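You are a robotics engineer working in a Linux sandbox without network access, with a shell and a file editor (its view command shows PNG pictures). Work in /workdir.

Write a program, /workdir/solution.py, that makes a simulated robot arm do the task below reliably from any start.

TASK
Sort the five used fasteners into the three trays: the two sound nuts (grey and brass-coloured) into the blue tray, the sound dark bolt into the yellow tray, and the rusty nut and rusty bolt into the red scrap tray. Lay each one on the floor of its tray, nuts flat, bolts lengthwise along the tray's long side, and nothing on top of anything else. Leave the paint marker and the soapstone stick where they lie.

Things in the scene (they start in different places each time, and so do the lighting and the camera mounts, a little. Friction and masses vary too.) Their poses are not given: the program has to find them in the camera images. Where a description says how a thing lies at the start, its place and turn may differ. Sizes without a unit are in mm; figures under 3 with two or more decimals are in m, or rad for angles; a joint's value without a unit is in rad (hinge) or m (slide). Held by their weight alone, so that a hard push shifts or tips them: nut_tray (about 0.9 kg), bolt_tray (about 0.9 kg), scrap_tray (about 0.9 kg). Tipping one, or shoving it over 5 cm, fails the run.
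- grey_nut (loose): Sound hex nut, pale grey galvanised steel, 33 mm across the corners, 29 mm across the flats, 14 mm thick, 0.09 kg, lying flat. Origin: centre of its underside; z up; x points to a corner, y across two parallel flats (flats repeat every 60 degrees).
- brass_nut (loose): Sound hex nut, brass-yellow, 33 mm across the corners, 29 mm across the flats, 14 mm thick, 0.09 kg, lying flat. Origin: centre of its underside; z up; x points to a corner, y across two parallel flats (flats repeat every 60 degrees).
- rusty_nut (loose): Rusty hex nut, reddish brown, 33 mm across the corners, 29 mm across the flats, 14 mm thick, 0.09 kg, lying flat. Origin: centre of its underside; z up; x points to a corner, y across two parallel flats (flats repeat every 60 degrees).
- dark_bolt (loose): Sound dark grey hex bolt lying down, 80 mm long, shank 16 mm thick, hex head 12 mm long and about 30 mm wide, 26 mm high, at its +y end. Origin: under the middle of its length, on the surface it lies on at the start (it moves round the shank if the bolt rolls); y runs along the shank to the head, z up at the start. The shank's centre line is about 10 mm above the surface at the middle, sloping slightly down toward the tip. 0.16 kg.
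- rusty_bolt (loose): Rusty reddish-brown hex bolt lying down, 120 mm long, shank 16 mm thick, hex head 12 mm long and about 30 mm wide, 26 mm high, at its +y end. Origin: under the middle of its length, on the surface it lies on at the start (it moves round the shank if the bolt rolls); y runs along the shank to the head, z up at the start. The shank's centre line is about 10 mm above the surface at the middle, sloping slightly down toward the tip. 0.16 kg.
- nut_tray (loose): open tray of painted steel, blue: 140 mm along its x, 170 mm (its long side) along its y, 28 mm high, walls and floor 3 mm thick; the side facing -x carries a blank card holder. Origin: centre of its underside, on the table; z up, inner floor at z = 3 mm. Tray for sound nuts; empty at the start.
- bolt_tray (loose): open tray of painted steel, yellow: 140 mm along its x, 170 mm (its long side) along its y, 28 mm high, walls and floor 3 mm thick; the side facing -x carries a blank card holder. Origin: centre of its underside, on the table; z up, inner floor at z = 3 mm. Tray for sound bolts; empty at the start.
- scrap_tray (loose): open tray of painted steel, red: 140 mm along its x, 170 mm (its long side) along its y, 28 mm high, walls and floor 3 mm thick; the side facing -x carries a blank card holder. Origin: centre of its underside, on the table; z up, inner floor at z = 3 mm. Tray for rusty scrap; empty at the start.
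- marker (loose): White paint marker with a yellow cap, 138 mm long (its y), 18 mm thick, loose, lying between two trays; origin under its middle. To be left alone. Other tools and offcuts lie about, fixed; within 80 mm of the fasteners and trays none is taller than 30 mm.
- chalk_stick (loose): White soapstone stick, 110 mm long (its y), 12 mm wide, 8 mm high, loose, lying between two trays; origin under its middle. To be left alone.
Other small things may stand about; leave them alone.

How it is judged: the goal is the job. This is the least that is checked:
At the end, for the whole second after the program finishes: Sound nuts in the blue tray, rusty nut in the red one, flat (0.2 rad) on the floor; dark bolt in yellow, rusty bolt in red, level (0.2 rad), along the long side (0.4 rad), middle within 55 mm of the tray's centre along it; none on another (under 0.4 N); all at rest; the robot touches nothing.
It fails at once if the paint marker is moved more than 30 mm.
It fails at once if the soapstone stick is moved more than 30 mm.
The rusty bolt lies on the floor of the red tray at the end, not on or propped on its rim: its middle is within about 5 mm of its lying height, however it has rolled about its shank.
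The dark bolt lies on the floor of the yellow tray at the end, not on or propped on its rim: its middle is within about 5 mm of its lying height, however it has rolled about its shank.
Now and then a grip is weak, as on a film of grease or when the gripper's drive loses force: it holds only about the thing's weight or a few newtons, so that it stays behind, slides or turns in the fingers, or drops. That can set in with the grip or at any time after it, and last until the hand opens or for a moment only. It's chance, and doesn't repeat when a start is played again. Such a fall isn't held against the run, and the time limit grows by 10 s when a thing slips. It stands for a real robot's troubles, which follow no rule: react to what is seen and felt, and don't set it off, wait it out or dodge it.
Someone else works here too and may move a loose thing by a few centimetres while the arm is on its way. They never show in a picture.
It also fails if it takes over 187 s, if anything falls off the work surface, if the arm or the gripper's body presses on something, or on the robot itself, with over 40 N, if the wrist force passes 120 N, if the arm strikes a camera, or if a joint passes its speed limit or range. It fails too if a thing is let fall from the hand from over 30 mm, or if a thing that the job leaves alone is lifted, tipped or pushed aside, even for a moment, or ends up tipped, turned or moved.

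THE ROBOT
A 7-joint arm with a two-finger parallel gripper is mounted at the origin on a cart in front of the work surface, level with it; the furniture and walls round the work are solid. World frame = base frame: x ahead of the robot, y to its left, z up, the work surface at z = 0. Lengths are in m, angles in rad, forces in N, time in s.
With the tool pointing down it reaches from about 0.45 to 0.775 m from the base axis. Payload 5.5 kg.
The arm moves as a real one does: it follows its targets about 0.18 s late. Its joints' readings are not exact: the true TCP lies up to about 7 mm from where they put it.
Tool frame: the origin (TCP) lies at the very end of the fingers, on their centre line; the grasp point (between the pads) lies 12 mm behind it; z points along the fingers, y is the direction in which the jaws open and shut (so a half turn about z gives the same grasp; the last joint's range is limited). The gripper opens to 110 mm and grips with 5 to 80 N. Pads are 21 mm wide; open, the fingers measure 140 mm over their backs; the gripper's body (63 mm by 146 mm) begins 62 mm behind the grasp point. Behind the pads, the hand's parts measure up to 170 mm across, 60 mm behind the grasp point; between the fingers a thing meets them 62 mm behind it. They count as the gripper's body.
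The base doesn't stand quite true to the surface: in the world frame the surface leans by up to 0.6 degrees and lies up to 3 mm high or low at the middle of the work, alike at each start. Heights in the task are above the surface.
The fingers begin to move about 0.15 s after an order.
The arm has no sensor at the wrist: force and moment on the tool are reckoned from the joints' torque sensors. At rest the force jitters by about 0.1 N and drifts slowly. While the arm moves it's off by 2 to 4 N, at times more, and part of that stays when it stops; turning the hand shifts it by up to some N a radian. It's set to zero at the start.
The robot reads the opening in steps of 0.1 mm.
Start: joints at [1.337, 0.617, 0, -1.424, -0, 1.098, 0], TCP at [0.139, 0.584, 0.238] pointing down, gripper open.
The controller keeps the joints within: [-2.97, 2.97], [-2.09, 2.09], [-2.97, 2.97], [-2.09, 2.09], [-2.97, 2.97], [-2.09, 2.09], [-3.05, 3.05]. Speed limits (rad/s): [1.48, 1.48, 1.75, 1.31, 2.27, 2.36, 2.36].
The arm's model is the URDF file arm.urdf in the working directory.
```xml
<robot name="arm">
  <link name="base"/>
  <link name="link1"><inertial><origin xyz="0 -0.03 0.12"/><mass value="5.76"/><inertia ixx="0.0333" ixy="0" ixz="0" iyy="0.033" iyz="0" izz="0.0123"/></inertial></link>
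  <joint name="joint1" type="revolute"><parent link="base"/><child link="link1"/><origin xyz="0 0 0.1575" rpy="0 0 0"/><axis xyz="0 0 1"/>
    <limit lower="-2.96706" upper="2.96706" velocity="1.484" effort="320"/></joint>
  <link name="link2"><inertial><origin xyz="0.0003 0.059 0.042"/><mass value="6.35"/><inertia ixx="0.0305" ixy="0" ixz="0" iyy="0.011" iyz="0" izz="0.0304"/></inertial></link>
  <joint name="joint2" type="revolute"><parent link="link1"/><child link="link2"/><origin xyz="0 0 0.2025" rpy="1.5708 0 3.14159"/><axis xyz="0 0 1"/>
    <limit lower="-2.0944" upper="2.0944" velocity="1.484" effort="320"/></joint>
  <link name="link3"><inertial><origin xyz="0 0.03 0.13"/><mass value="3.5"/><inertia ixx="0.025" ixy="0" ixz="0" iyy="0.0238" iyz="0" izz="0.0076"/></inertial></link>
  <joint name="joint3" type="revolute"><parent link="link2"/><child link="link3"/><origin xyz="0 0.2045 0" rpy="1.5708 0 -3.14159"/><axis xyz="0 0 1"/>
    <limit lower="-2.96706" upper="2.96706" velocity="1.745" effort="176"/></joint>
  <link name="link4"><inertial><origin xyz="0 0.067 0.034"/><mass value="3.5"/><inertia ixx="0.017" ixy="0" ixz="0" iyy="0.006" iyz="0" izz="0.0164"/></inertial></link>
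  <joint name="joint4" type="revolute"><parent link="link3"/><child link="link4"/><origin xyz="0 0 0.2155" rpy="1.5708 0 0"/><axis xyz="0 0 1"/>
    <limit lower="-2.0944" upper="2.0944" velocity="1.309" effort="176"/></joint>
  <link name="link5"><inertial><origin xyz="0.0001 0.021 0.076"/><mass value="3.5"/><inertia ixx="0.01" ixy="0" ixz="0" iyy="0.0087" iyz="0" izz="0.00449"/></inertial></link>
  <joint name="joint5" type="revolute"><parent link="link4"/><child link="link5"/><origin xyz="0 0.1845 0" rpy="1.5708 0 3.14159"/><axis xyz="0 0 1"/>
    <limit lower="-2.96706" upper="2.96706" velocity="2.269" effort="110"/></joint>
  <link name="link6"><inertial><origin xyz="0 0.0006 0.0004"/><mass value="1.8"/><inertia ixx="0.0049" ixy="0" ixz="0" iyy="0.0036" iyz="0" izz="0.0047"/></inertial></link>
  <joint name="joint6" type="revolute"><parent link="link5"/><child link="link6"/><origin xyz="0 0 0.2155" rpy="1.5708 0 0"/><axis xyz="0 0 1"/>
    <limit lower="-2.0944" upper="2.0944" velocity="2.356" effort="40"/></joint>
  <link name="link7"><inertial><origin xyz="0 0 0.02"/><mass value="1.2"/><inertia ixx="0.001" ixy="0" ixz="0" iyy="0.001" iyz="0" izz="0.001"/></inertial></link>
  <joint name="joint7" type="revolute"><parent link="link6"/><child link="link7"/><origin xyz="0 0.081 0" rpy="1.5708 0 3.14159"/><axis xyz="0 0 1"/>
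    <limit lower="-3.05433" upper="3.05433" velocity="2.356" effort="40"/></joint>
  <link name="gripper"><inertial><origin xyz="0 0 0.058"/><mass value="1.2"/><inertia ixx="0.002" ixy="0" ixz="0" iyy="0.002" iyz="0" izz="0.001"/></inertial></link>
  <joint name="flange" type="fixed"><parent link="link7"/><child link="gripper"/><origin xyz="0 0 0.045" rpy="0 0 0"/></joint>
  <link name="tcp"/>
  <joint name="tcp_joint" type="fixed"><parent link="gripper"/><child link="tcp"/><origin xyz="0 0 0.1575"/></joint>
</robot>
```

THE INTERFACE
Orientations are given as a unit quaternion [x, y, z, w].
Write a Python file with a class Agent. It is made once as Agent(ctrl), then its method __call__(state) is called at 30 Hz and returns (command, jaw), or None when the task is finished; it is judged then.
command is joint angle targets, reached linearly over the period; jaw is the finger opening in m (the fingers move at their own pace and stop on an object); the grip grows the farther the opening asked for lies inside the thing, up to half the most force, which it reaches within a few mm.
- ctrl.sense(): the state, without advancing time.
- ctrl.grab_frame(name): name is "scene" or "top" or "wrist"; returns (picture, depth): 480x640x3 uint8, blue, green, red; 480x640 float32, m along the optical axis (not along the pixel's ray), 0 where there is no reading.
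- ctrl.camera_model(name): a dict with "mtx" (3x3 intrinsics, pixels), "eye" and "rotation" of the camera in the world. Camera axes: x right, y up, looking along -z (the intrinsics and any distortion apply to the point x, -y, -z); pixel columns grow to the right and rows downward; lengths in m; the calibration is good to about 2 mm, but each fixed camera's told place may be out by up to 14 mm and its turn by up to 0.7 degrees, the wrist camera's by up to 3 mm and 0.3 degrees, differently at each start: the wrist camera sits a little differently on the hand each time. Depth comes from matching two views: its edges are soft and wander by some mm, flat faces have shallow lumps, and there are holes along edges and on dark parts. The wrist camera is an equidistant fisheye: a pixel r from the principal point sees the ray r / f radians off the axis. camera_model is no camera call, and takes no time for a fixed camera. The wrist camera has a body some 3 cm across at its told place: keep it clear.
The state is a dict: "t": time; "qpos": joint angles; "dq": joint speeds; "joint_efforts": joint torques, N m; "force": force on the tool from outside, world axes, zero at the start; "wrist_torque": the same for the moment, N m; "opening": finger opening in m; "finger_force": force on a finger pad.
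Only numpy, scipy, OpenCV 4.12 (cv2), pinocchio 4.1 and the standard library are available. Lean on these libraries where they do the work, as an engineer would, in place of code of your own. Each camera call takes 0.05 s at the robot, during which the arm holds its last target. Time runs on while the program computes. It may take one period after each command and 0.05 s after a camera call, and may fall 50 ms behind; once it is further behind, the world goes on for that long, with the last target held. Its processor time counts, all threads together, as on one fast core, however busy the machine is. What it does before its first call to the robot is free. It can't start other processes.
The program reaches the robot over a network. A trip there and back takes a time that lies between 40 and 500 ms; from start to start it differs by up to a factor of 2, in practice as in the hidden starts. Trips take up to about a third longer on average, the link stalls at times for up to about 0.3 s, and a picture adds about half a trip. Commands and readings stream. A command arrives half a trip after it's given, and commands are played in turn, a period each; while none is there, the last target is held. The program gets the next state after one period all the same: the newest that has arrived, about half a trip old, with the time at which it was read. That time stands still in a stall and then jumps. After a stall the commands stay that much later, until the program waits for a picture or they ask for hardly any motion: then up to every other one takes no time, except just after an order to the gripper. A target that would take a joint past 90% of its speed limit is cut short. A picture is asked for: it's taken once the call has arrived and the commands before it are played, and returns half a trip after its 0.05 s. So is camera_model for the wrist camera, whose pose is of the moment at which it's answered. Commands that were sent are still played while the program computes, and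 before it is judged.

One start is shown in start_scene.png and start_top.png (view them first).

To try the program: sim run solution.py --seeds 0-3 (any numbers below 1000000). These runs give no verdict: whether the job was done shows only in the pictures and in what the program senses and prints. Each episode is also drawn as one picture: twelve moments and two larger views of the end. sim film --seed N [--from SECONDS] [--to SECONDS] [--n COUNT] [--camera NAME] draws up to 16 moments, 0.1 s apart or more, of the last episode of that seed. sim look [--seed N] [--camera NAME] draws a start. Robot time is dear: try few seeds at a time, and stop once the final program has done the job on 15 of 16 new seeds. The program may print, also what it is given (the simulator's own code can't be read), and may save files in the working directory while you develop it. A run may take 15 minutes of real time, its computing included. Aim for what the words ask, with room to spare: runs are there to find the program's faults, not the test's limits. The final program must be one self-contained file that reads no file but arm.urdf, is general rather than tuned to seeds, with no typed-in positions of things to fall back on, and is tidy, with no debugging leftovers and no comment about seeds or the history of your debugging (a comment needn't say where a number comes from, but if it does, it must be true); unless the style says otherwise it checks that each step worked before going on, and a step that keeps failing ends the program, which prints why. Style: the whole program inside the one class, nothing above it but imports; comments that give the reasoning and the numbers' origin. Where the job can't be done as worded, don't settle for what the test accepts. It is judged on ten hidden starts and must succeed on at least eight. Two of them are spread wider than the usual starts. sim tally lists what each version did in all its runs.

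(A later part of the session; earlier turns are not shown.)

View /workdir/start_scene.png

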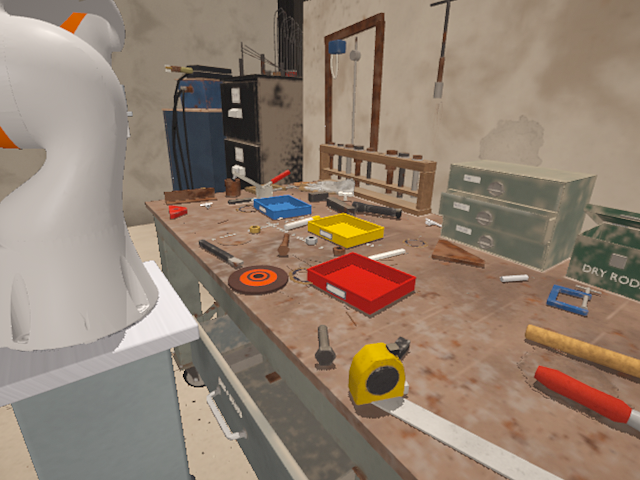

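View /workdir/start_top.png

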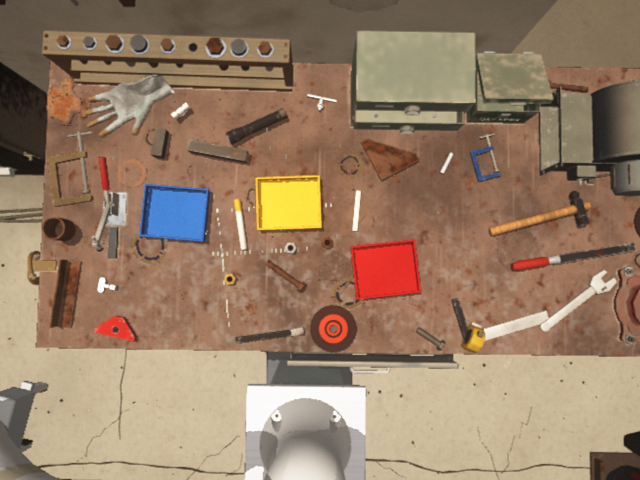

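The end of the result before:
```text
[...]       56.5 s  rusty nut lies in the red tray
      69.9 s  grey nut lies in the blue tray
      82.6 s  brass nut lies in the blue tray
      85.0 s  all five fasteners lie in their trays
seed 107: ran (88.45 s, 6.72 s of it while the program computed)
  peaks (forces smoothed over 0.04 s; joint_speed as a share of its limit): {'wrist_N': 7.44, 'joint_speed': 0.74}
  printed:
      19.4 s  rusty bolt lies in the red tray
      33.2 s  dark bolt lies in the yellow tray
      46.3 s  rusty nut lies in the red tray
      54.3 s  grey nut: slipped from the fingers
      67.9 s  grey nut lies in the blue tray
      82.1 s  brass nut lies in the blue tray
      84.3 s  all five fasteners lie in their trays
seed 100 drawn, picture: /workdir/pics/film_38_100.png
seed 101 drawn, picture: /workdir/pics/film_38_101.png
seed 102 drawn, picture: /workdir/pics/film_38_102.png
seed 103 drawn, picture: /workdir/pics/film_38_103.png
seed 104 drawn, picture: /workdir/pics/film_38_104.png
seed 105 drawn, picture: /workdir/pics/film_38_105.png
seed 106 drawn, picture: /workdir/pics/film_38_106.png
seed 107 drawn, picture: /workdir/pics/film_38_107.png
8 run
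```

```bash
cd /workdir; cat > dev/ends.py <<'E'
import sys,cv2,numpy as np,glob
o=[]
for s in sys.argv[1:]:
    f=max(glob.glob(f'pics/film_*_{s}.png'),key=lambda p:int(p.split('_')[1]));e=cv2.imread(f)[675:,600:]
    import subprocess;p=subprocess.run(['sim','look','--seed',s,'--camera','top'],capture_output=True,text=True).stdout.split()[-1]
    b=cv2.resize(cv2.imread(p),(600,450))
    o.append(np.hstack([cv2.resize(x[115:335,100:480],None,fx=1.3,fy=1.3,interpolation=cv2.INTER_CUBIC) for x in(b,e)]));cv2.putText(o[-1],s,(5,20),0,.7,(255,255,255),2)
cv2.imwrite('m.png',np.vstack([np.hstack(o[i:i+2]) for i in range(0,len(o),2)]))
E
python3 dev/ends.py 100 101 102 103 104 105 106 107
```

View /workdir/m.png

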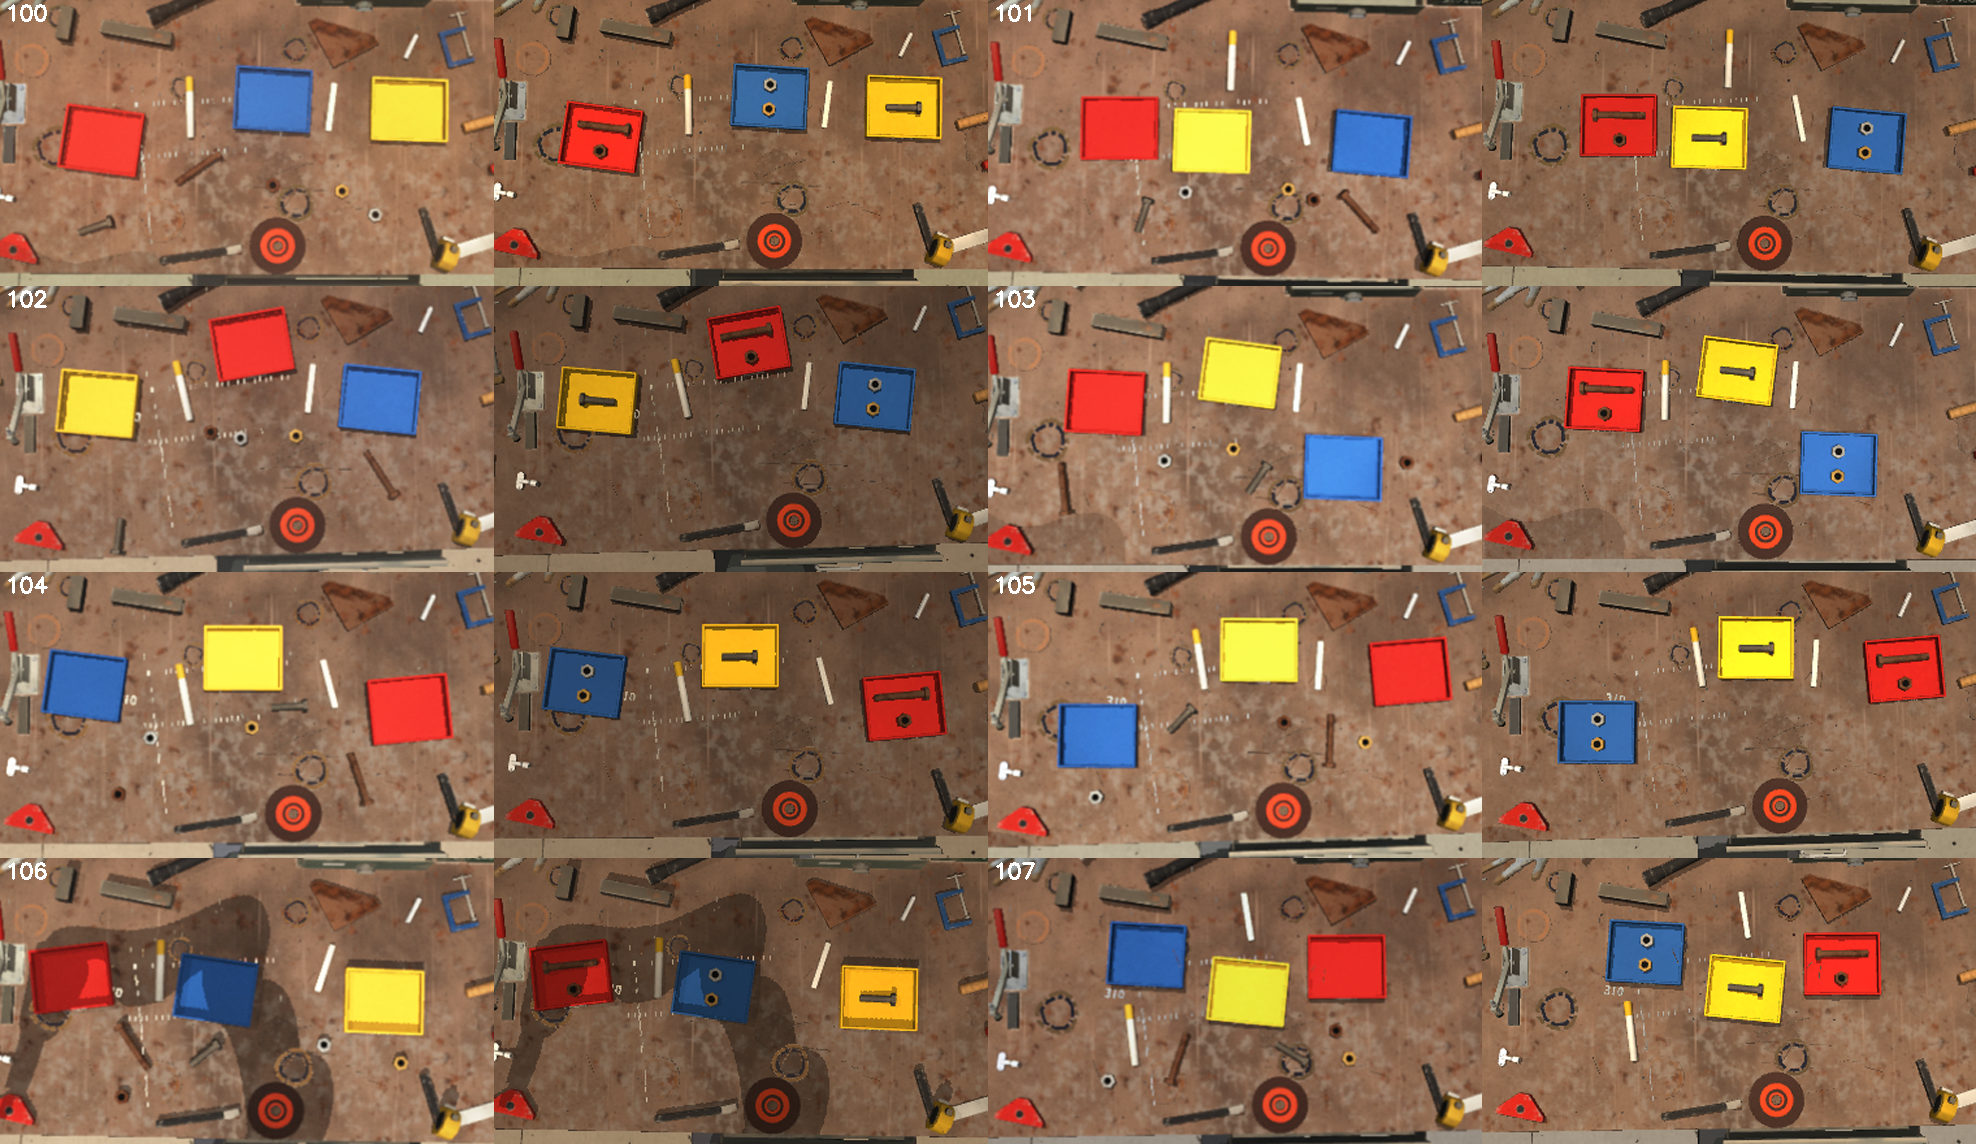

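```bash
cd /workdir; PYTHONPATH=dev python3 - <<'E'
from ed import Ed
rep=Ed()
rep("""        radius = np.hypot(cloud[..., 0], cloud[..., 1])
        # The bench lies ahead; the parked arm is off to the left, beyond a bearing of 60 degrees.
        valid = (depth > 0) & (cloud[..., 0] > np.maximum(radius / 2, 0.22)) & (radius < 0.95)
""","""        x, y, z = np.moveaxis(cloud, -1, 0)
        # Keep what lies ahead of the cart and about within reach, without the parked arm, which
        # is high up and beyond a bearing of 60 degrees.
        arm = (y > np.sqrt(3) * x) & (z > 0.15)
        valid = (depth > 0) & ~arm & (x > 0.19) & (np.hypot(x, y) < 0.95)
""")
rep("""        half = np.array([part.length / 2, 0.015]""","""        tall = self.tall[(self.tall[:, 2] > self.PALM - 0.01)
                         & (np.linalg.norm(self.tall[:, :2] - tray[:2], axis=1) < 0.2)]
        half = np.array([part.length / 2, 0.015]""")
rep("""            return min(own, fingers + 0.004, 0.012) - 0.05 * np.linalg.norm(place - part.slot)
""","""            body = self.box_distance(self.turned(tall[:, :2] - pose[:2], -yaw), self.BODY_HALF)
            # 12 mm of room is plenty; then keep the body from tall things, by the top camera's error.
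            return (min(own, fingers + 0.004, 0.012) + 0.2 * body.min(initial=0.025)
                    - 0.05 * np.linalg.norm(place - part.slot))
""")
E
cat > dev/chk.py <<'E'
from replay import *
import glob
class C2:
    def __init__(s,d): s.d=d
    def sense(s): return s.d['st']
    def grab_frame(s,n): return s.d[n][0]
    def camera_model(s,n): return s.d[n][1]
for f in sorted(glob.glob('data/p2_*')):
    a=Agent(C2(pickle.load(open(f,'rb'))));run(a.survey());t=a.tall
    print(len(t),t[t[:,0]<.25].round(2)[:3].tolist(),[p.spots[0][0].round(2).tolist() for p in a.parts])
for k in ('432723','455324','428494'):
    a,c,F=load(k)
    for f in F[3:]:
        if f[1]!='wrist': continue
        v=view(a,c,f)
        if f[4]:
            p=a.held;T=a.forward(a.q);t=time.time();s=a.plan_slot(p,v,a.bearing(-T.rotation[:,0]));tr=a.trays[p.tray]
            print(k,p.name,tr,a.turned(s-tr[:2],-tr[2]),round(time.time()-t,2))
E
python3 dev/chk.py
```

```text
2732 [[0.25, -0.42, 0.05], [0.25, -0.43, 0.05], [0.25, -0.43, 0.05]] [[0.51, 0.06], [0.51, -0.12], [0.4, -0.35], [0.49, 0.12], [0.33, 0.32]]
2327 [] [[0.54, 0.03], [0.38, 0.23], [0.45, -0.17], [0.33, -0.3], [0.43, 0.4]]
2298 [] [[0.4, 0.2], [0.54, 0.11], [0.54, -0.03], [0.43, 0.08], [0.44, -0.4]]
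2068 [] [[0.33, 0.36], [0.44, -0.24], [0.49, -0.09], [0.45, 0.04], [0.48, 0.12]]
2362 [] [[0.39, 0.27], [0.48, -0.12], [0.45, -0.05], [0.47, 0.09], [0.43, -0.27]]
2190 [] [[0.5, 0.05], [0.37, -0.27], [0.44, 0.12], [0.54, -0.11], [0.31, 0.38]]
2474 [[0.25, -0.87, 0.05], [0.24, -0.86, 0.07], [0.23, -0.88, 0.04]] [[0.52, 0.14], [0.49, 0.03], [0.35, -0.24], [0.35, 0.35], [0.53, -0.06]]
2404 [] [[0.29, 0.33], [0.41, -0.16], [0.42, 0.16], [0.44, -0.21], [0.46, 0.11]]
2744 [] [[0.46, -0.08], [0.39, -0.18], [0.45, 0.16], [0.39, -0.16], [0.52, 0.04]]
2607 [[0.25, -0.41, 0.04], [0.25, -0.44, 0.05], [0.25, -0.41, 0.05]] [[0.33, -0.25], [0.42, 0.11], [0.51, -0.19], [0.51, -0.05], [0.33, 0.35]]
2270 [] [[0.51, 0.18], [0.29, -0.35], [0.38, 0.32], [0.44, 0.08], [0.42, -0.11]]
2307 [] [[0.42, 0.13], [0.46, 0.06], [0.5, -0.18], [0.31, 0.3], [0.39, -0.21]]
432723 rusty bolt [ 0.5597 -0.2745 -0.0637] [ 0.024 -0.   ] 0.01
432723 dark bolt [0.6415 0.3046 0.1034] [0. 0.] 0.01
432723 rusty nut [ 0.5588 -0.2735 -0.0645] [-0.032  0.   ] 0.03
432723 grey nut [ 0.6098  0.0302 -0.0104] [ 0.028 -0.   ] 0.02
432723 brass nut [ 0.609   0.0303 -0.0113] [-0.028 -0.   ] 0.03
455324 rusty bolt [ 0.4421 -0.2368 -0.133 ] [ 0.024 -0.   ] 0.01
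455324 dark bolt [ 0.6428 -0.0202  0.0704] [-0.036 -0.   ] 0.01
455324 rusty nut [ 0.4413 -0.236  -0.133 ] [-0.032 -0.   ] 0.03
455324 grey nut [ 0.5631  0.3685 -0.0689] [0.028 0.   ] 0.02
455324 brass nut [ 0.5625  0.3682 -0.0676] [-0.028 -0.   ] 0.02
428494 rusty bolt [ 0.4831 -0.2504 -0.1541] [ 0.024 -0.   ] 0.01
428494 dark bolt [ 0.695  -0.0231  0.1079] [0. 0.] 0.01
428494 rusty nut [ 0.4827 -0.25   -0.1695] [-0.032  0.   ] 0.02
428494 grey nut [ 0.5361  0.2889 -0.1449] [ 0.028 -0.   ] 0.01
428494 brass nut [ 0.5359  0.2881 -0.145 ] [-0.028 -0.   ] 0.02
```

```bash
cd /workdir; PYTHONPATH=dev python3 - <<'E'
from ed import Ed
rep=Ed()
rep("""        for part in self.parts:
            found = self.candidates(part, view, grid, 0.0065)
            part.spots = [(pose.translation[:2], self.bearing(pose.rotation[:, 0])
                           if part.length else None) for pose, _, _ in found[:3]]
""","""        bolts = []
        for part in self.parts:
            found = [pose for pose, _, _ in self.candidates(part, view, grid, 0.0065)]
            if part.length:
                bolts += [(part, pose) for pose in found[:1]]
                part.spots = [(pose.translation[:2], self.bearing(pose.rotation[:, 0]))
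                              for pose in found[:3]]
            else:
                # From this far a bolt's head passes for a nut, so spots on a bolt are left out.
                part.spots = [(pose.translation[:2], None) for pose in found
                              if all(self.distance(bolt, lie.actInv(pose.translation)) > 0.006
                                     for bolt, lie in bolts)][:3]
""")
rep("reach = self.held.length or 0.05","reach = self.held.length or 0.04")
rep("< 0.75 * reach)","< reach)")
E
python3 dev/chk.py; sed -n 445,680p solution.py
```

```text
2732 [[0.25, -0.42, 0.05], [0.25, -0.43, 0.05], [0.25, -0.43, 0.05]] [[0.51, 0.06], [0.51, -0.12], [0.4, -0.35], [0.49, 0.12], [0.33, 0.32]]
2327 [] [[0.54, 0.03], [0.38, 0.23], [0.45, -0.17], [0.33, -0.3], [0.43, 0.4]]
2298 [] [[0.4, 0.2], [0.54, 0.11], [0.54, -0.03], [0.43, 0.08], [0.44, -0.4]]
2068 [] [[0.33, 0.36], [0.44, -0.24], [0.49, -0.09], [0.45, 0.04], [0.48, 0.12]]
2362 [] [[0.39, 0.27], [0.48, -0.12], [0.45, -0.05], [0.47, 0.09], [0.43, -0.27]]
2190 [] [[0.5, 0.05], [0.37, -0.27], [0.44, 0.12], [0.54, -0.11], [0.31, 0.38]]
2474 [[0.25, -0.87, 0.05], [0.24, -0.86, 0.07], [0.23, -0.88, 0.04]] [[0.52, 0.14], [0.49, 0.03], [0.35, -0.24], [0.35, 0.35], [0.53, -0.06]]
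2404 [] [[0.29, 0.33], [0.41, -0.16], [0.42, 0.16], [0.44, -0.21], [0.46, 0.11]]
2744 [] [[0.46, -0.08], [0.39, -0.18], [0.45, 0.16], [0.44, 0.4], [0.52, 0.04]]
2607 [[0.25, -0.41, 0.04], [0.25, -0.44, 0.05], [0.25, -0.41, 0.05]] [[0.33, -0.25], [0.42, 0.11], [0.51, -0.19], [0.51, -0.05], [0.33, 0.35]]
2270 [] [[0.51, 0.18], [0.29, -0.35], [0.38, 0.32], [0.44, 0.08], [0.42, -0.11]]
2307 [] [[0.42, 0.13], [0.46, 0.06], [0.5, -0.18], [0.31, 0.3], [0.39, -0.21]]
432723 rusty bolt [ 0.5597 -0.2745 -0.0637] [ 0.024 -0.   ] 0.01
432723 dark bolt [0.6415 0.3046 0.1034] [0. 0.] 0.01
432723 rusty nut [ 0.5588 -0.2735 -0.0645] [-0.032  0.   ] 0.02
432723 grey nut [ 0.6098  0.0302 -0.0104] [ 0.028 -0.   ] 0.01
432723 brass nut [ 0.609   0.0303 -0.0113] [-0.028 -0.   ] 0.02
455324 rusty bolt [ 0.4421 -0.2368 -0.133 ] [ 0.024 -0.   ] 0.01
455324 dark bolt [ 0.6428 -0.0202  0.0704] [0. 0.] 0.01
455324 rusty nut [ 0.4413 -0.236  -0.133 ] [-0.032 -0.   ] 0.02
455324 grey nut [ 0.5631  0.3685 -0.0689] [0.028 0.   ] 0.01
455324 brass nut [ 0.5625  0.3682 -0.0676] [-0.028 -0.   ] 0.02
428494 rusty bolt [ 0.4831 -0.2504 -0.1541] [ 0.024 -0.   ] 0.01
428494 dark bolt [ 0.695  -0.0231  0.1079] [0. 0.] 0.01
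428494 rusty nut [ 0.4827 -0.25   -0.1695] [-0.032  0.   ] 0.02
428494 grey nut [ 0.5361  0.2889 -0.1449] [ 0.028 -0.   ] 0.01
428494 brass nut [ 0.5359  0.2881 -0.145 ] [-0.028 -0.   ] 0.02
        half = self.state["opening"] / 2
        # The fingers' sides give x, the pads' faces y, and the ledge at the pads' upper end z.
        side = (abs(z + 0.027) < 0.018) & (abs(abs(y) - half - 0.008) < 0.002) & (abs(x) < 0.02)
        dx = np.median(x[side]) + self.PAD_HALF
        on_pad = abs(x - dx + 0.001) < 0.007
        face = on_pad & (abs(z + 0.015) < 0.007) & (abs(abs(y) - half) < 0.006)
        dy = (np.median(y[face & (y > 0)]) + np.median(y[face & (y < 0)])) / 2
        ledge = on_pad & (abs(z + self.PAD_LONG) < 0.008) & (abs(abs(y - dy) - half - 0.0012) < 7e-4)
        error = np.array([dx, dy, np.median(z[ledge]) + self.PAD_LONG])
        if not np.linalg.norm(error) < 0.008:   # 3 mm and 0.3 degrees cannot explain more
            raise RuntimeError("the wrist camera does not show the fingers where they should be")
        self.mount.translation -= error

    def survey(self):
        """Finds the trays, the tall things and likely spots for each fastener from the top."""
        if not np.array_equal(self.hand, self.home):
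            yield from self.travel(self.home)
        camera = self.ctrl.camera_model("top")
        frames = [self.ctrl.grab_frame("top") for _ in range(2)]   # 3 mm of noise: average two
        depths = np.array([depth for _, depth in frames])
        depth = depths.sum(0) / np.maximum((depths > 0).sum(0), 1).astype(np.float32)
        cloud = self.apply(self.camera_pose(camera), self.rays(camera["mtx"]) * depth[..., None])
        x, y, z = np.moveaxis(cloud, -1, 0)
        # Keep what lies ahead of the cart and about within reach, without the parked arm, which
        # is high up and beyond a bearing of 60 degrees.
        arm = (y > np.sqrt(3) * x) & (z > 0.15)
        valid = (depth > 0) & ~arm & (x > 0.19) & (np.hypot(x, y) < 0.95)
        view = self.make_view(frames[0][0], cloud, valid)
        view.grey_below = 118   # saturation measured on the bench: steel to 94, the rest from 143

        level = cv2.medianBlur(np.where(valid, view.cloud[..., 2], 0).astype(np.float32), 3)
        self.tall = view.cloud[valid & (level > self.RIM + 0.012)][::3]
        for colour, paint in view.paint.items():
            self.trays[colour] = self.find_tray(view, paint, colour)
        self.drop_walls(view, 0.006)
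        radius = np.linalg.norm(view.points[:, :2], axis=1)
        in_reach = (radius > 0.28) & (radius < 0.85)
        grid = self.height_map(view.points[in_reach], blur=1.0)
        bolts = []
        for part in self.parts:
            found = [pose for pose, _, _ in self.candidates(part, view, grid, 0.0065)]
            if part.length:
                bolts += [(part, pose) for pose in found[:1]]
                part.spots = [(pose.translation[:2], self.bearing(pose.rotation[:, 0]))
                              for pose in found[:3]]
            else:
                # From this far a bolt's head passes for a nut, so spots on a bolt are left out.
                part.spots = [(pose.translation[:2], None) for pose in found
                              if all(self.distance(bolt, lie.actInv(pose.translation)) > 0.006
                                     for bolt, lie in bolts)][:3]

    def look(self):
        """Takes a wrist picture once the arm is still, and brings the trays in it up to date."""
        for _ in range(3):
            yield from self.hold(0.35)   # twice the arm's lag
            picture, depth = self.ctrl.grab_frame("wrist")
            self.state = self.ctrl.sense()
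            if np.abs(self.state["qpos"] - self.q).max() < 0.003:
                break
        tool = self.forward(self.state["qpos"])
        depth = cv2.medianBlur(depth, 3)
        # Soft edges leave points hanging between near and far: drop them.
        steep = cv2.morphologyEx(depth, cv2.MORPH_GRADIENT, np.ones((3, 3))) > 0.005
        local = self.apply(self.mount, self.wrist_rays * depth[..., None])
        x, y, z = local[..., 0], np.abs(local[..., 1]), local[..., 2]
        half = self.state["opening"] / 2
        fingers = ((np.abs(x) < self.PAD_HALF + 0.004) & (z < 0.004)
                   & (y > half - 0.0015) & (y < half + self.FINGER_THICK + 0.01))
        valid = (depth > 0) & ~steep & ~fingers & (z > -self.PALM + 0.015)
        cloud = self.apply(tool, local)
        # What lies between the fingers, or sticks out from there, is being carried.
        carried = np.zeros_like(valid)
        if self.held is not None:
            reach = self.held.length or 0.04
            carried = (valid & (y < 0.02) & (np.linalg.norm(local, axis=-1) < reach)
                       & (cloud[..., 2] > self.RIM + 0.01))
        view = self.make_view(picture, cloud, valid & ~carried)
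        view.carried = local[carried]
        view.eye = (tool * self.mount).translation
        view.grey_below = 102   # saturation measured on the bench: steel to 88, the rest from 114
        for colour, paint in view.paint.items():
            self.trays[colour] = self.track_tray(view, paint, self.trays[colour])
        self.drop_walls(view, 0.0045)
        return view

    def make_view(self, picture, cloud, valid):
        """Splits off the trays' paint, fits the bench's plane and reckons heights from it."""
        hue, saturation, value = cv2.split(cv2.cvtColor(picture, cv2.COLOR_BGR2HSV).astype(int))
        hue[hue > 150] -= 180
        paint = {name: valid & (value > 30) & (hue >= low) & (hue <= high) & (saturation > least)
                 for name, (low, high, least) in self.PAINT.items()}
        bare = valid & ~np.any(list(paint.values()), axis=0)
        # 30 mm covers the bench's lean and the cameras' errors.
        bench = cloud[bare & (np.abs(cloud[..., 2]) < 0.03)][::17]
        if len(bench) < 100:
            raise RuntimeError("the camera does not show the bench")
        design = np.c_[bench[:, :2], np.ones(len(bench))]
        plane = np.array([0.0, 0.0, np.median(bench[:, 2])])
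        for _ in range(8):
            misfit = np.abs(design @ plane - bench[:, 2])
            close = misfit < 2.5 * np.median(misfit)
            plane = np.linalg.lstsq(design[close], bench[close, 2], rcond=None)[0]
        plane[2] += 0.001   # things at rest measure 1 mm too high over the plane as fitted
        cloud[..., 2] -= cloud[..., :2] @ plane[:2] + plane[2]
        return SimpleNamespace(picture=picture, cloud=cloud, valid=valid, paint=paint, plane=plane)

    def find_tray(self, view, paint, colour):
        """(x, y, yaw) of the patch of paint that is a tray's size."""
        mask = cv2.morphologyEx(paint.astype(np.uint8), cv2.MORPH_OPEN, np.ones((3, 3)))
        count, labels, stats, _ = cv2.connectedComponentsWithStats(mask)
        for label in 1 + np.argsort(-stats[1:count, cv2.CC_STAT_AREA])[:3]:
            centre, size, angle = cv2.minAreaRect(view.cloud[labels == label][:, :2].astype(np.float32))
            if np.abs(np.sort(size) - 2 * self.TRAY_HALF).max() < 0.04:
                yaw = np.radians(angle) + (np.pi / 2 if size[0] > size[1] else 0.0)
                return self.track_tray(view, labels == label, np.r_[centre, self.wrap(2 * yaw) / 2])
        raise RuntimeError(f"the {colour} tray is not in the top camera's picture")

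    def track_tray(self, view, paint, tray):
        """Fits a tray to the painted points near its last place: walls on its outline, floor within."""
        points = view.cloud[paint]
        points = points[(self.wall_distance(tray, points) < 0.08) & (points[:, 2] < self.RIM + 0.006)]
        walls, floor = points[points[:, 2] > 0.019], points[points[:, 2] < 0.007]
        if len(walls) < 100 or len(floor) < 200:
            return tray
        walls, floor = self.thin(walls, 300), self.thin(floor, 300)

        def misfit(step):
            # The weak pull to the last place settles directions that a part view leaves open.
            return np.r_[self.wall_distance(tray + step, walls),
                         np.maximum(self.wall_distance(tray + step, floor), 0.0),
                         step * [0.1, 0.1, 0.03]]

        # One corner alone fits as well a quarter turn round, hence the bound on the turn. The
        # starts cover the top camera's error and a move by someone else.
        limit = np.array([0.1, 0.1, 0.5])
        fits = [least_squares(misfit, [x, y, 0.0], bounds=(-limit, limit), x_scale=limit,
                              loss="cauchy", f_scale=0.004, max_nfev=30)
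                for x, y in [(0.0, 0.0), *product((-0.03, 0.03), repeat=2)]]
        return tray + min(fits, key=lambda fit: fit.cost).x

    def drop_walls(self, view, band):
        """Lists the view's points and their colours, without those on the trays' walls."""
        points, colours = view.cloud[view.valid], view.picture[view.valid]
        keep = np.ones(len(points), bool)
        raised = np.flatnonzero((points[:, 2] > 0.005) & (points[:, 2] < self.RIM + 0.005))
        for colour, tray in self.trays.items():
            painted = view.paint[colour][view.valid][raised]
            off = np.abs(self.wall_distance(tray, points[raised]))
            keep[raised[off < np.where(painted, 1.5 * band, 0.7 * band)]] = False
        view.points, view.colours = points[keep], colours[keep]

    def obstacles(self, view, centre, radius):
        """What stands up round a place. 6 mm is above the trays' floors and the marks on the bench."""
        raised = view.points[view.points[:, 2] > 0.006]
        points = [self.thin(raised[np.linalg.norm(raised[:, :2] - centre[:2], axis=1) < radius], 1500)]
        # Walls come from the trays' poses, as the camera sees them only edge-on.
        corners = np.array([[1, 1], [1, -1], [-1, -1], [-1, 1]]) * self.TRAY_HALF
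        for tray, inset in product(self.trays.values(), (0.0, self.WALL)):
            ends = corners - np.sign(corners) * inset
            rim = np.linspace(ends, np.roll(ends, 1, axis=0), 40).reshape(-1, 2)
            rim = tray[:2] + self.turned(rim, tray[2])
            rim = rim[np.linalg.norm(rim - centre[:2], axis=1) < radius]
            points.append(np.c_[rim, np.full(len(rim), self.RIM)])
        return np.vstack(points)

    def height_map(self, points, blur):
        """Mean height per cell, NaN where nothing was seen, and the place of the first cell."""
        origin = points[:, :2].min(0) - 0.02
        cells = np.rint((points[:, :2] - origin) / self.CELL).astype(int)
        shape = tuple(cells.max(0) + 11)
        index = np.ravel_multi_index(cells.T, shape)
        count, total = (cv2.GaussianBlur(np.bincount(index, weights, np.prod(shape)).reshape(shape),
                                         (0, 0), blur)
                        for weights in (np.ones(len(points)), points[:, 2].clip(-0.005, 0.04)))
        return np.where(count > 0.1, total / np.maximum(count, 0.1), np.nan), origin

    def candidates(self, part, view, grid, level):
        """Things that stand above the level with the fastener's outline, likeliest first, each as
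        a rough pose, the points on it and its finish."""
        heights, origin = grid
        evidence = np.nan_to_num(np.clip((heights - level) / 0.0025, -1, 1)).astype(np.float32)
        scores = np.array([cv2.filter2D(evidence, -1, kernel, borderType=cv2.BORDER_CONSTANT)
                           for _, kernel in part.templates])
        score = scores.max(0)
        peaks = np.argwhere((score == cv2.dilate(score, np.ones((11, 11)))) & (score > 0.45))
        raised = view.points[:, 2] > level
        points, colours = view.points[raised], view.colours[raised]
        found = []
        for i, j in sorted(peaks, key=lambda cell: -score[tuple(cell)])[:25]:
            yaw = part.templates[scores[:, i, j].argmax()][0]
            centre = np.r_[origin + self.CELL * np.array([i, j]), 0.0]
            near = np.flatnonzero(np.abs(points[:, :2] - centre[:2]).max(1) < 0.07)
            pose = pin.SE3(pin.rpy.rpyToMatrix(0.0, 0.0, yaw), centre)
            plan = self.apply(pose.inverse(), points[near]) * [1, 1, 0]
            distance = self.distance(part, plan)
            # Colour is read away from the edges and from a nut's black bore.
            metal = (distance < -0.002) & (part.length is not None or np.hypot(*plan.T[:2]) > 0.009)
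            if metal.sum() < 8:
                continue
            finish = self.finish(colours[near[metal]], view.grey_below)
            # In a tray the metal takes on the paint's colour, so there a wrong finish says little.
            doubt = 0.0 if finish == part.finish else 0.05 if self.in_a_tray(centre) else 0.25
            found.append((score[i, j] - doubt, (pose, points[near[distance < 0.004]], finish)))
        return [thing for _, thing in sorted(found, key=lambda entry: -entry[0])]

    def owner(self, part, spot, place, finish):
        """Which fastener of the part's kind a thing is, the part being expected at the spot. A wrong
        finish weighs as much as lying 50 mm from where the fastener was last known to be."""
        def cost(other):
            if other is part:
                known = spot
            elif other.pose is not None:
                known = other.pose.translation[:2]
            else:
                known = other.spots[0][0] if other.spots else None
            apart = 0.1 if known is None else np.linalg.norm(place[:2] - known)
            return apart + 0.05 * (finish != other.finish)

        return min((other for other in self.parts if bool(other.length) == bool(part.length)), key=cost)

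    @staticmethod
    def finish(colours, grey_below):
        """Names the finish by saturation and hue, which change little with light and shade."""
        median = np.median(colours, axis=0).astype(np.uint8)
        hue, saturation, _ = cv2.cvtColor(median[None, None], cv2.COLOR_BGR2HSV)[0, 0]
        if saturation < grey_below:
            return "steel"
        return "brass" if 14 <= hue < 40 else "rust"

    def find(self, part, view, spot):
        """Finds the fastener's full pose in a wrist view, near a spot."""
        near = np.abs(view.points[:, :2] - spot).max(1) < 0.17
        if near.sum() < 1000:
            return False
        grid = self.height_map(view.points[near], blur=0.5)
        # The higher levels pick out a fastener that has come down on or against something.
```

```bash
cd /workdir; cp solution.py dev/v_final2.py; sim run solution.py --seeds 200-207 | grep -v -e 'lies in' -e drawn -e printed | cut -c1-220; python3 dev/ends.py 200 201 202 203 204 205 206 207
```

View /workdir/m.png

```text
seed 200: ran (83.84 s, 6.58 s of it while the program computed)
  peaks (forces smoothed over 0.04 s; joint_speed as a share of its limit): {'wrist_N': 8.77, 'joint_speed': 0.74}
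      79.8 s  all five fasteners lie in their trays
seed 201: ran (90.35 s, 10.26 s of it while the program computed)
  peaks (forces smoothed over 0.04 s; joint_speed as a share of its limit): {'wrist_N': 7.83, 'joint_speed': 0.73}
      86.4 s  all five fasteners lie in their trays
seed 202: ran (90.53 s, 9.16 s of it while the program computed)
  peaks (forces smoothed over 0.04 s; joint_speed as a share of its limit): {'wrist_N': 8.59, 'joint_speed': 0.74}
      86.5 s  all five fasteners lie in their trays
seed 203: ran (80.85 s, 6.64 s of it while the program computed)
  peaks (forces smoothed over 0.04 s; joint_speed as a share of its limit): {'wrist_N': 7.73, 'joint_speed': 0.74}; upsets: ['grey_nut was moved 23 mm at 6.2 s']
      76.9 s  all five fasteners lie in their trays
seed 204: ran (78.88 s, 6.51 s of it while the program computed)
  peaks (forces smoothed over 0.04 s; joint_speed as a share of its limit): {'wrist_N': 8.89, 'joint_speed': 0.74}
      75.2 s  all five fasteners lie in their trays
seed 205: ran (76.88 s, 5.53 s of it while the program computed)
  peaks (forces smoothed over 0.04 s; joint_speed as a share of its limit): {'wrist_N': 8.96, 'joint_speed': 0.74}; upsets: ['grey_nut was moved 21 mm at 7.6 s']
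      73.5 s  all five fasteners lie in their trays
seed 206: ran (76.39 s, 5.82 s of it while the program computed)
  peaks (forces smoothed over 0.04 s; joint_speed as a share of its limit): {'wrist_N': 8.03, 'joint_speed': 0.74}; upsets: ['grey_nut was moved 22 mm at 25.5 s']
      35.7 s  rusty nut: slipped from the fingers
      73.2 s  all five fasteners lie in their trays
seed 207: ran (77.83 s, 6.69 s of it while the program computed)
  peaks (forces smoothed over 0.04 s; joint_speed as a share of its limit): {'wrist_N': 8.19, 'joint_speed': 0.74}; upsets: ['grey_nut was moved 16 mm at 5.4 s']
      73.6 s  all five fasteners lie in their trays
8 run
```

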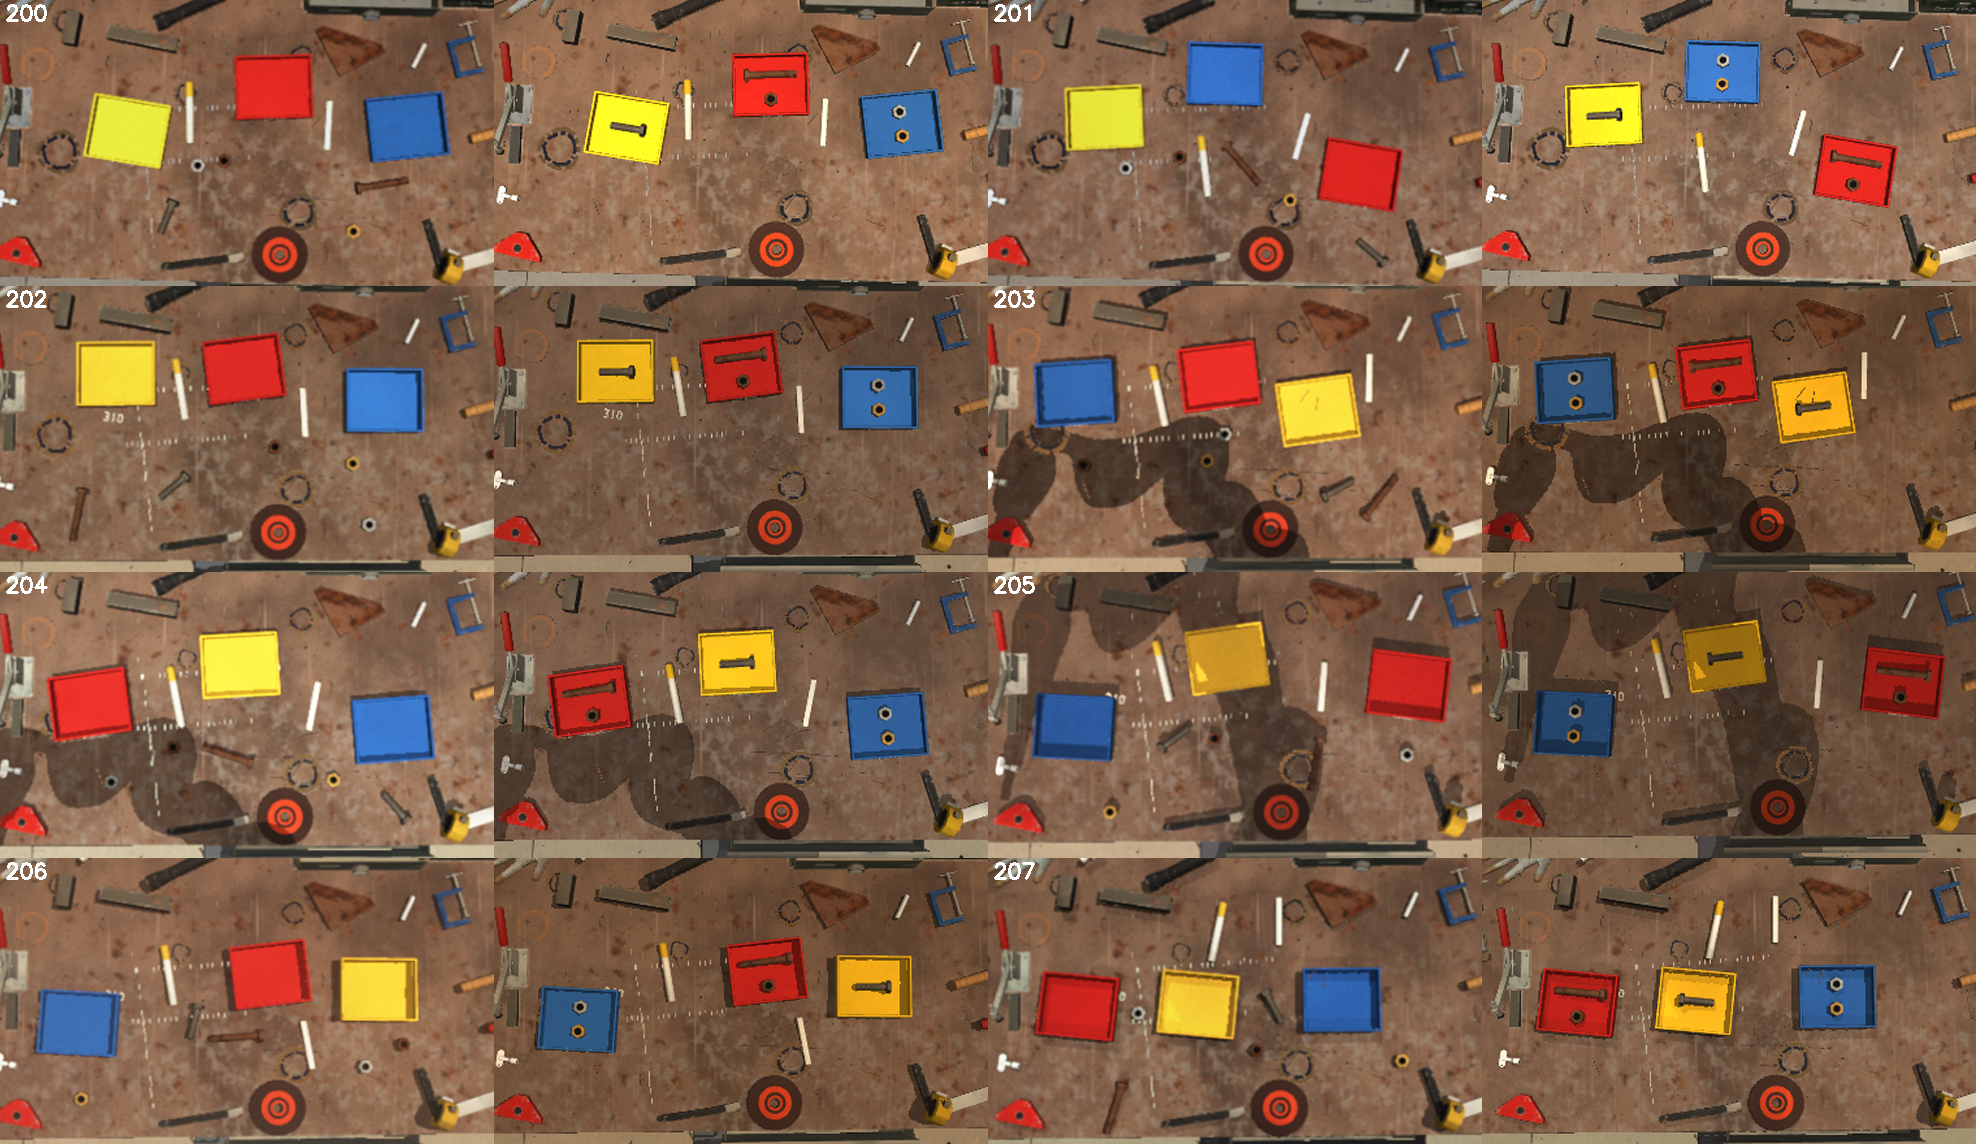

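```bash
cd /workdir; sim run solution.py --seeds 208-215 | grep -v -e 'lies in' -e drawn -e printed | cut -c1-220; python3 dev/ends.py 208 209 210 211 212 213 214 215; cmp solution.py dev/v_final2.py; sim tally
```

View /workdir/m.png

```text
seed 208: ran (73.91 s, 6.93 s of it while the program computed)
  peaks (forces smoothed over 0.04 s; joint_speed as a share of its limit): {'wrist_N': 20.97, 'joint_speed': 0.73}
      70.2 s  all five fasteners lie in their trays
seed 209: ran (82.66 s, 7.27 s of it while the program computed)
  peaks (forces smoothed over 0.04 s; joint_speed as a share of its limit): {'wrist_N': 9.05, 'joint_speed': 0.74}
      78.6 s  all five fasteners lie in their trays
seed 210: ran (74.2 s, 5.92 s of it while the program computed)
  peaks (forces smoothed over 0.04 s; joint_speed as a share of its limit): {'wrist_N': 7.45, 'joint_speed': 0.73}; upsets: ['grey_nut was moved 23 mm at 12.2 s']
      70.9 s  all five fasteners lie in their trays
seed 211: ran (80.7 s, 6.13 s of it while the program computed)
  peaks (forces smoothed over 0.04 s; joint_speed as a share of its limit): {'wrist_N': 7.59, 'joint_speed': 0.74}; upsets: ['grey_nut was moved 22 mm at 5.9 s']
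      77.2 s  all five fasteners lie in their trays
seed 212: ran (79.81 s, 6.06 s of it while the program computed)
  peaks (forces smoothed over 0.04 s; joint_speed as a share of its limit): {'wrist_N': 9.12, 'joint_speed': 0.74}
      76.3 s  all five fasteners lie in their trays
seed 213: ran (95.87 s, 7.34 s of it while the program computed)
  peaks (forces smoothed over 0.04 s; joint_speed as a share of its limit): {'wrist_N': 7.91, 'joint_speed': 0.74}
      42.9 s  rusty nut: slipped from the fingers
      62.9 s  grey nut: slipped from the fingers
      91.5 s  all five fasteners lie in their trays
seed 214: ran (85.83 s, 6.9 s of it while the program computed)
  peaks (forces smoothed over 0.04 s; joint_speed as a share of its limit): {'wrist_N': 7.96, 'joint_speed': 0.74}; upsets: ['grey_nut was moved 24 mm at 33.7 s']
      25.1 s  dark bolt: slipped from the fingers
      82.3 s  all five fasteners lie in their trays
seed 215: ran (77.72 s, 6.72 s of it while the program computed)
  peaks (forces smoothed over 0.04 s; joint_speed as a share of its limit): {'wrist_N': 8.16, 'joint_speed': 0.74}; upsets: ['grey_nut was moved 25 mm at 5.6 s']
      73.7 s  all five fasteners lie in their trays
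8 run
version 1, dev/probe0.py: 2 runs, on seeds 0-1; peak wrist force 0 N, highest fall 0 mm, largest shift of a thing to be left alone 0 mm
version 2, dev/probe1.py: 1 runs, on seeds 0; peak wrist force 50 N, highest fall 0 mm, largest shift of a thing to be left alone 0 mm
version 3, dev/probe2.py: 12 runs, on seeds 0-11; peak wrist force 0 N, highest fall 0 mm, largest shift of a thing to be left alone 0 mm
version 4, dev/rec.py: 1 runs, on seeds 0; peak wrist force 12 N, highest fall 6 mm, largest shift of a thing to be left alone 0 mm
version 5, dev/rec.py: 6 runs, on seeds 1-6; peak wrist force 29 N, highest fall 1 mm, largest shift of a thing to be left alone 0 mm
version 6, dev/rec.py: 3 runs, on seeds 1,4,7; peak wrist force 30 N, highest fall 0 mm, largest shift of a thing to be left alone 0 mm
version 7, dev/mishap.py: 1 runs, on seeds 7; peak wrist force 122 N, highest fall 12 mm, largest shift of a thing to be left alone 0 mm
version 8, dev/mishap.py: 2 runs, on seeds 10; peak wrist force 122 N, highest fall 14 mm, largest shift of a thing to be left alone 77 mm
version 9, dev/mishap.py: 2 runs, on seeds 8-9; peak wrist force 9 N, highest fall 78 mm, largest shift of a thing to be left alone 0 mm
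version 10, solution.py: 8 runs, on seeds 100-107; peak wrist force 9 N, highest fall 1 mm, largest shift of a thing to be left alone 0 mm
version 11, solution.py as it stands: 16 runs, on seeds 200-215; peak wrist force 21 N, highest fall 1 mm, largest shift of a thing to be left alone 0 mm
```

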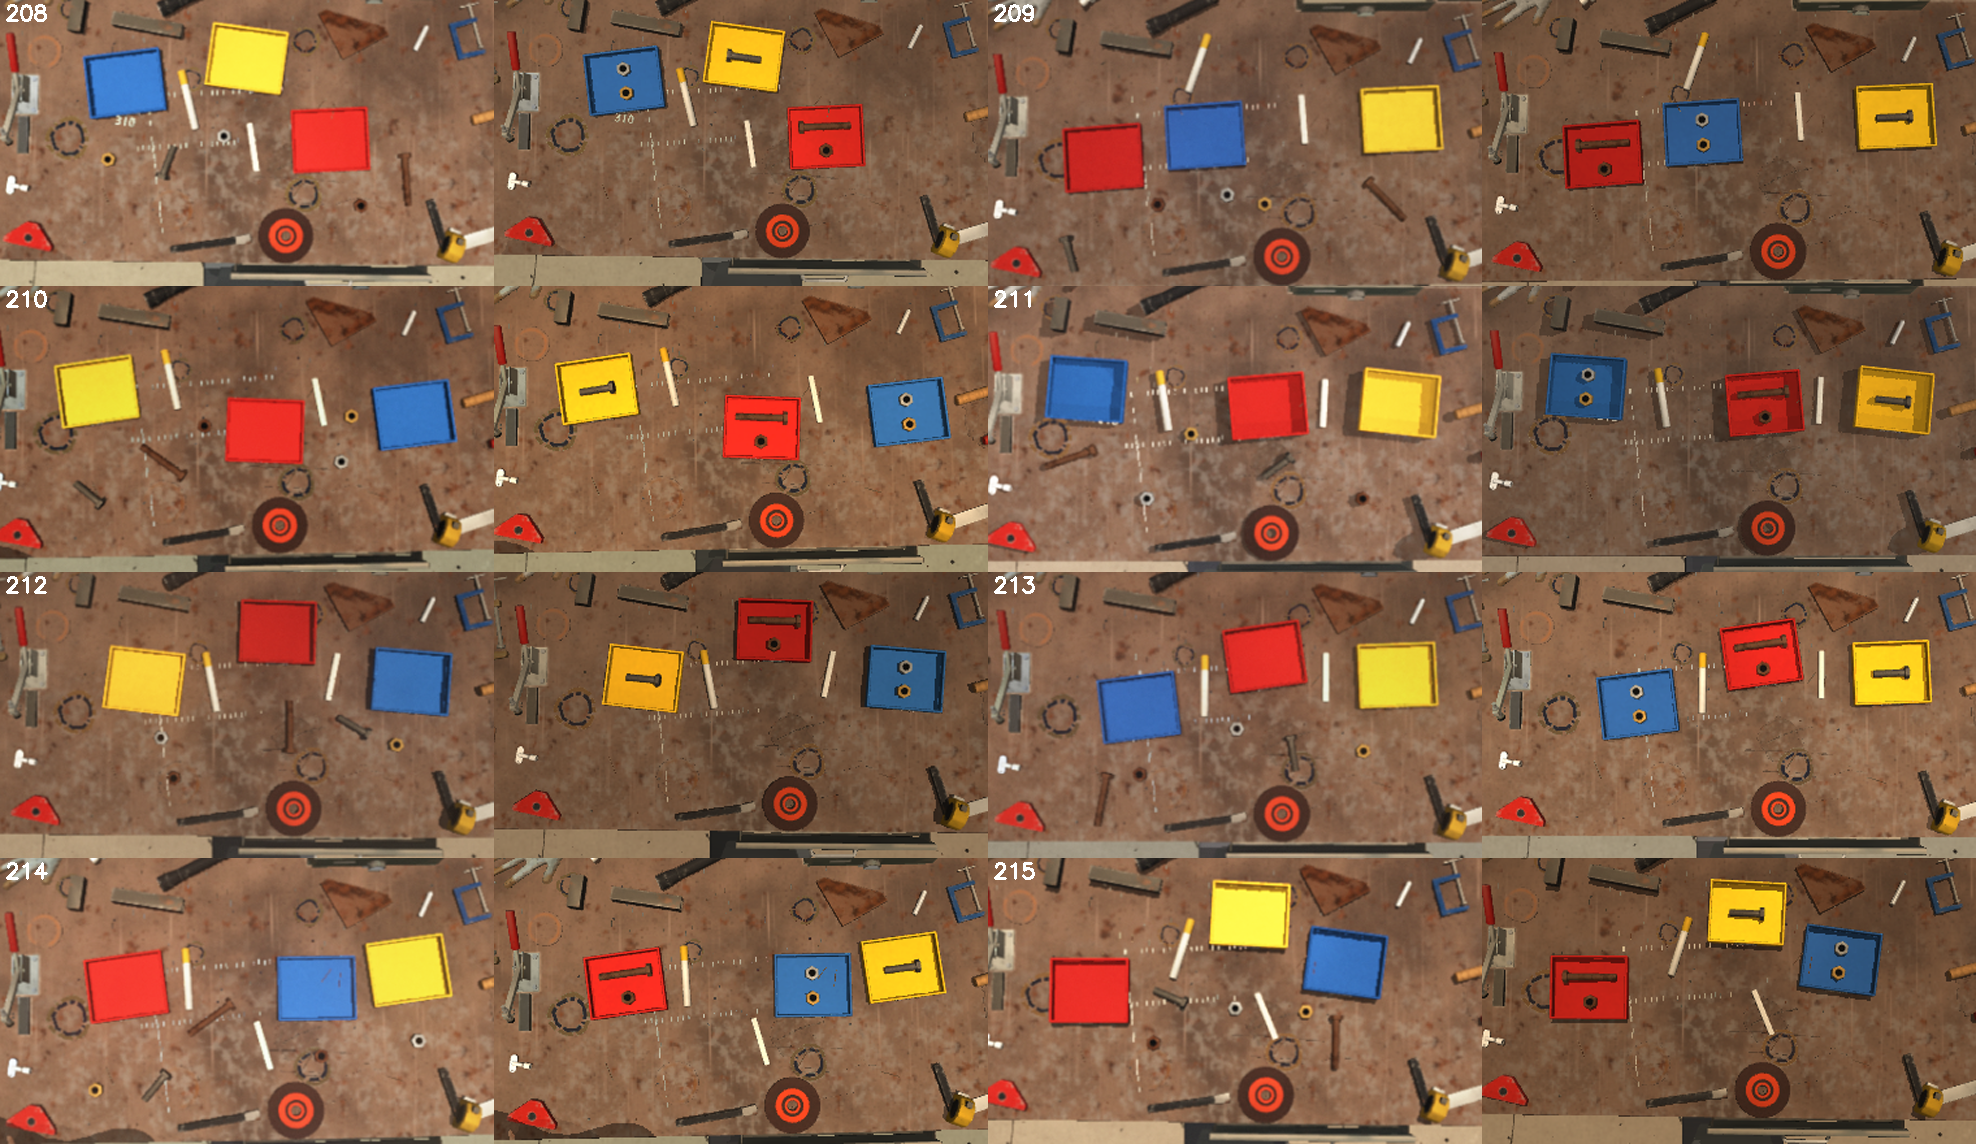

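```bash
cd /workdir; rm -rf data m.png m2.png out.txt __pycache__ dev/__pycache__; head -12 solution.py; grep -n -i -e seed -e debug -e 'open(' solution.py; ls
```

```text
from itertools import product
from types import SimpleNamespace

import cv2
import numpy as np
import pinocchio as pin
from scipy.optimize import least_squares
from scipy.spatial.transform import Rotation


class Agent:
    """Sorts five fasteners into three trays.
arm.urdf
dev
pics
solution.py
start_scene.png
start_top.png
```

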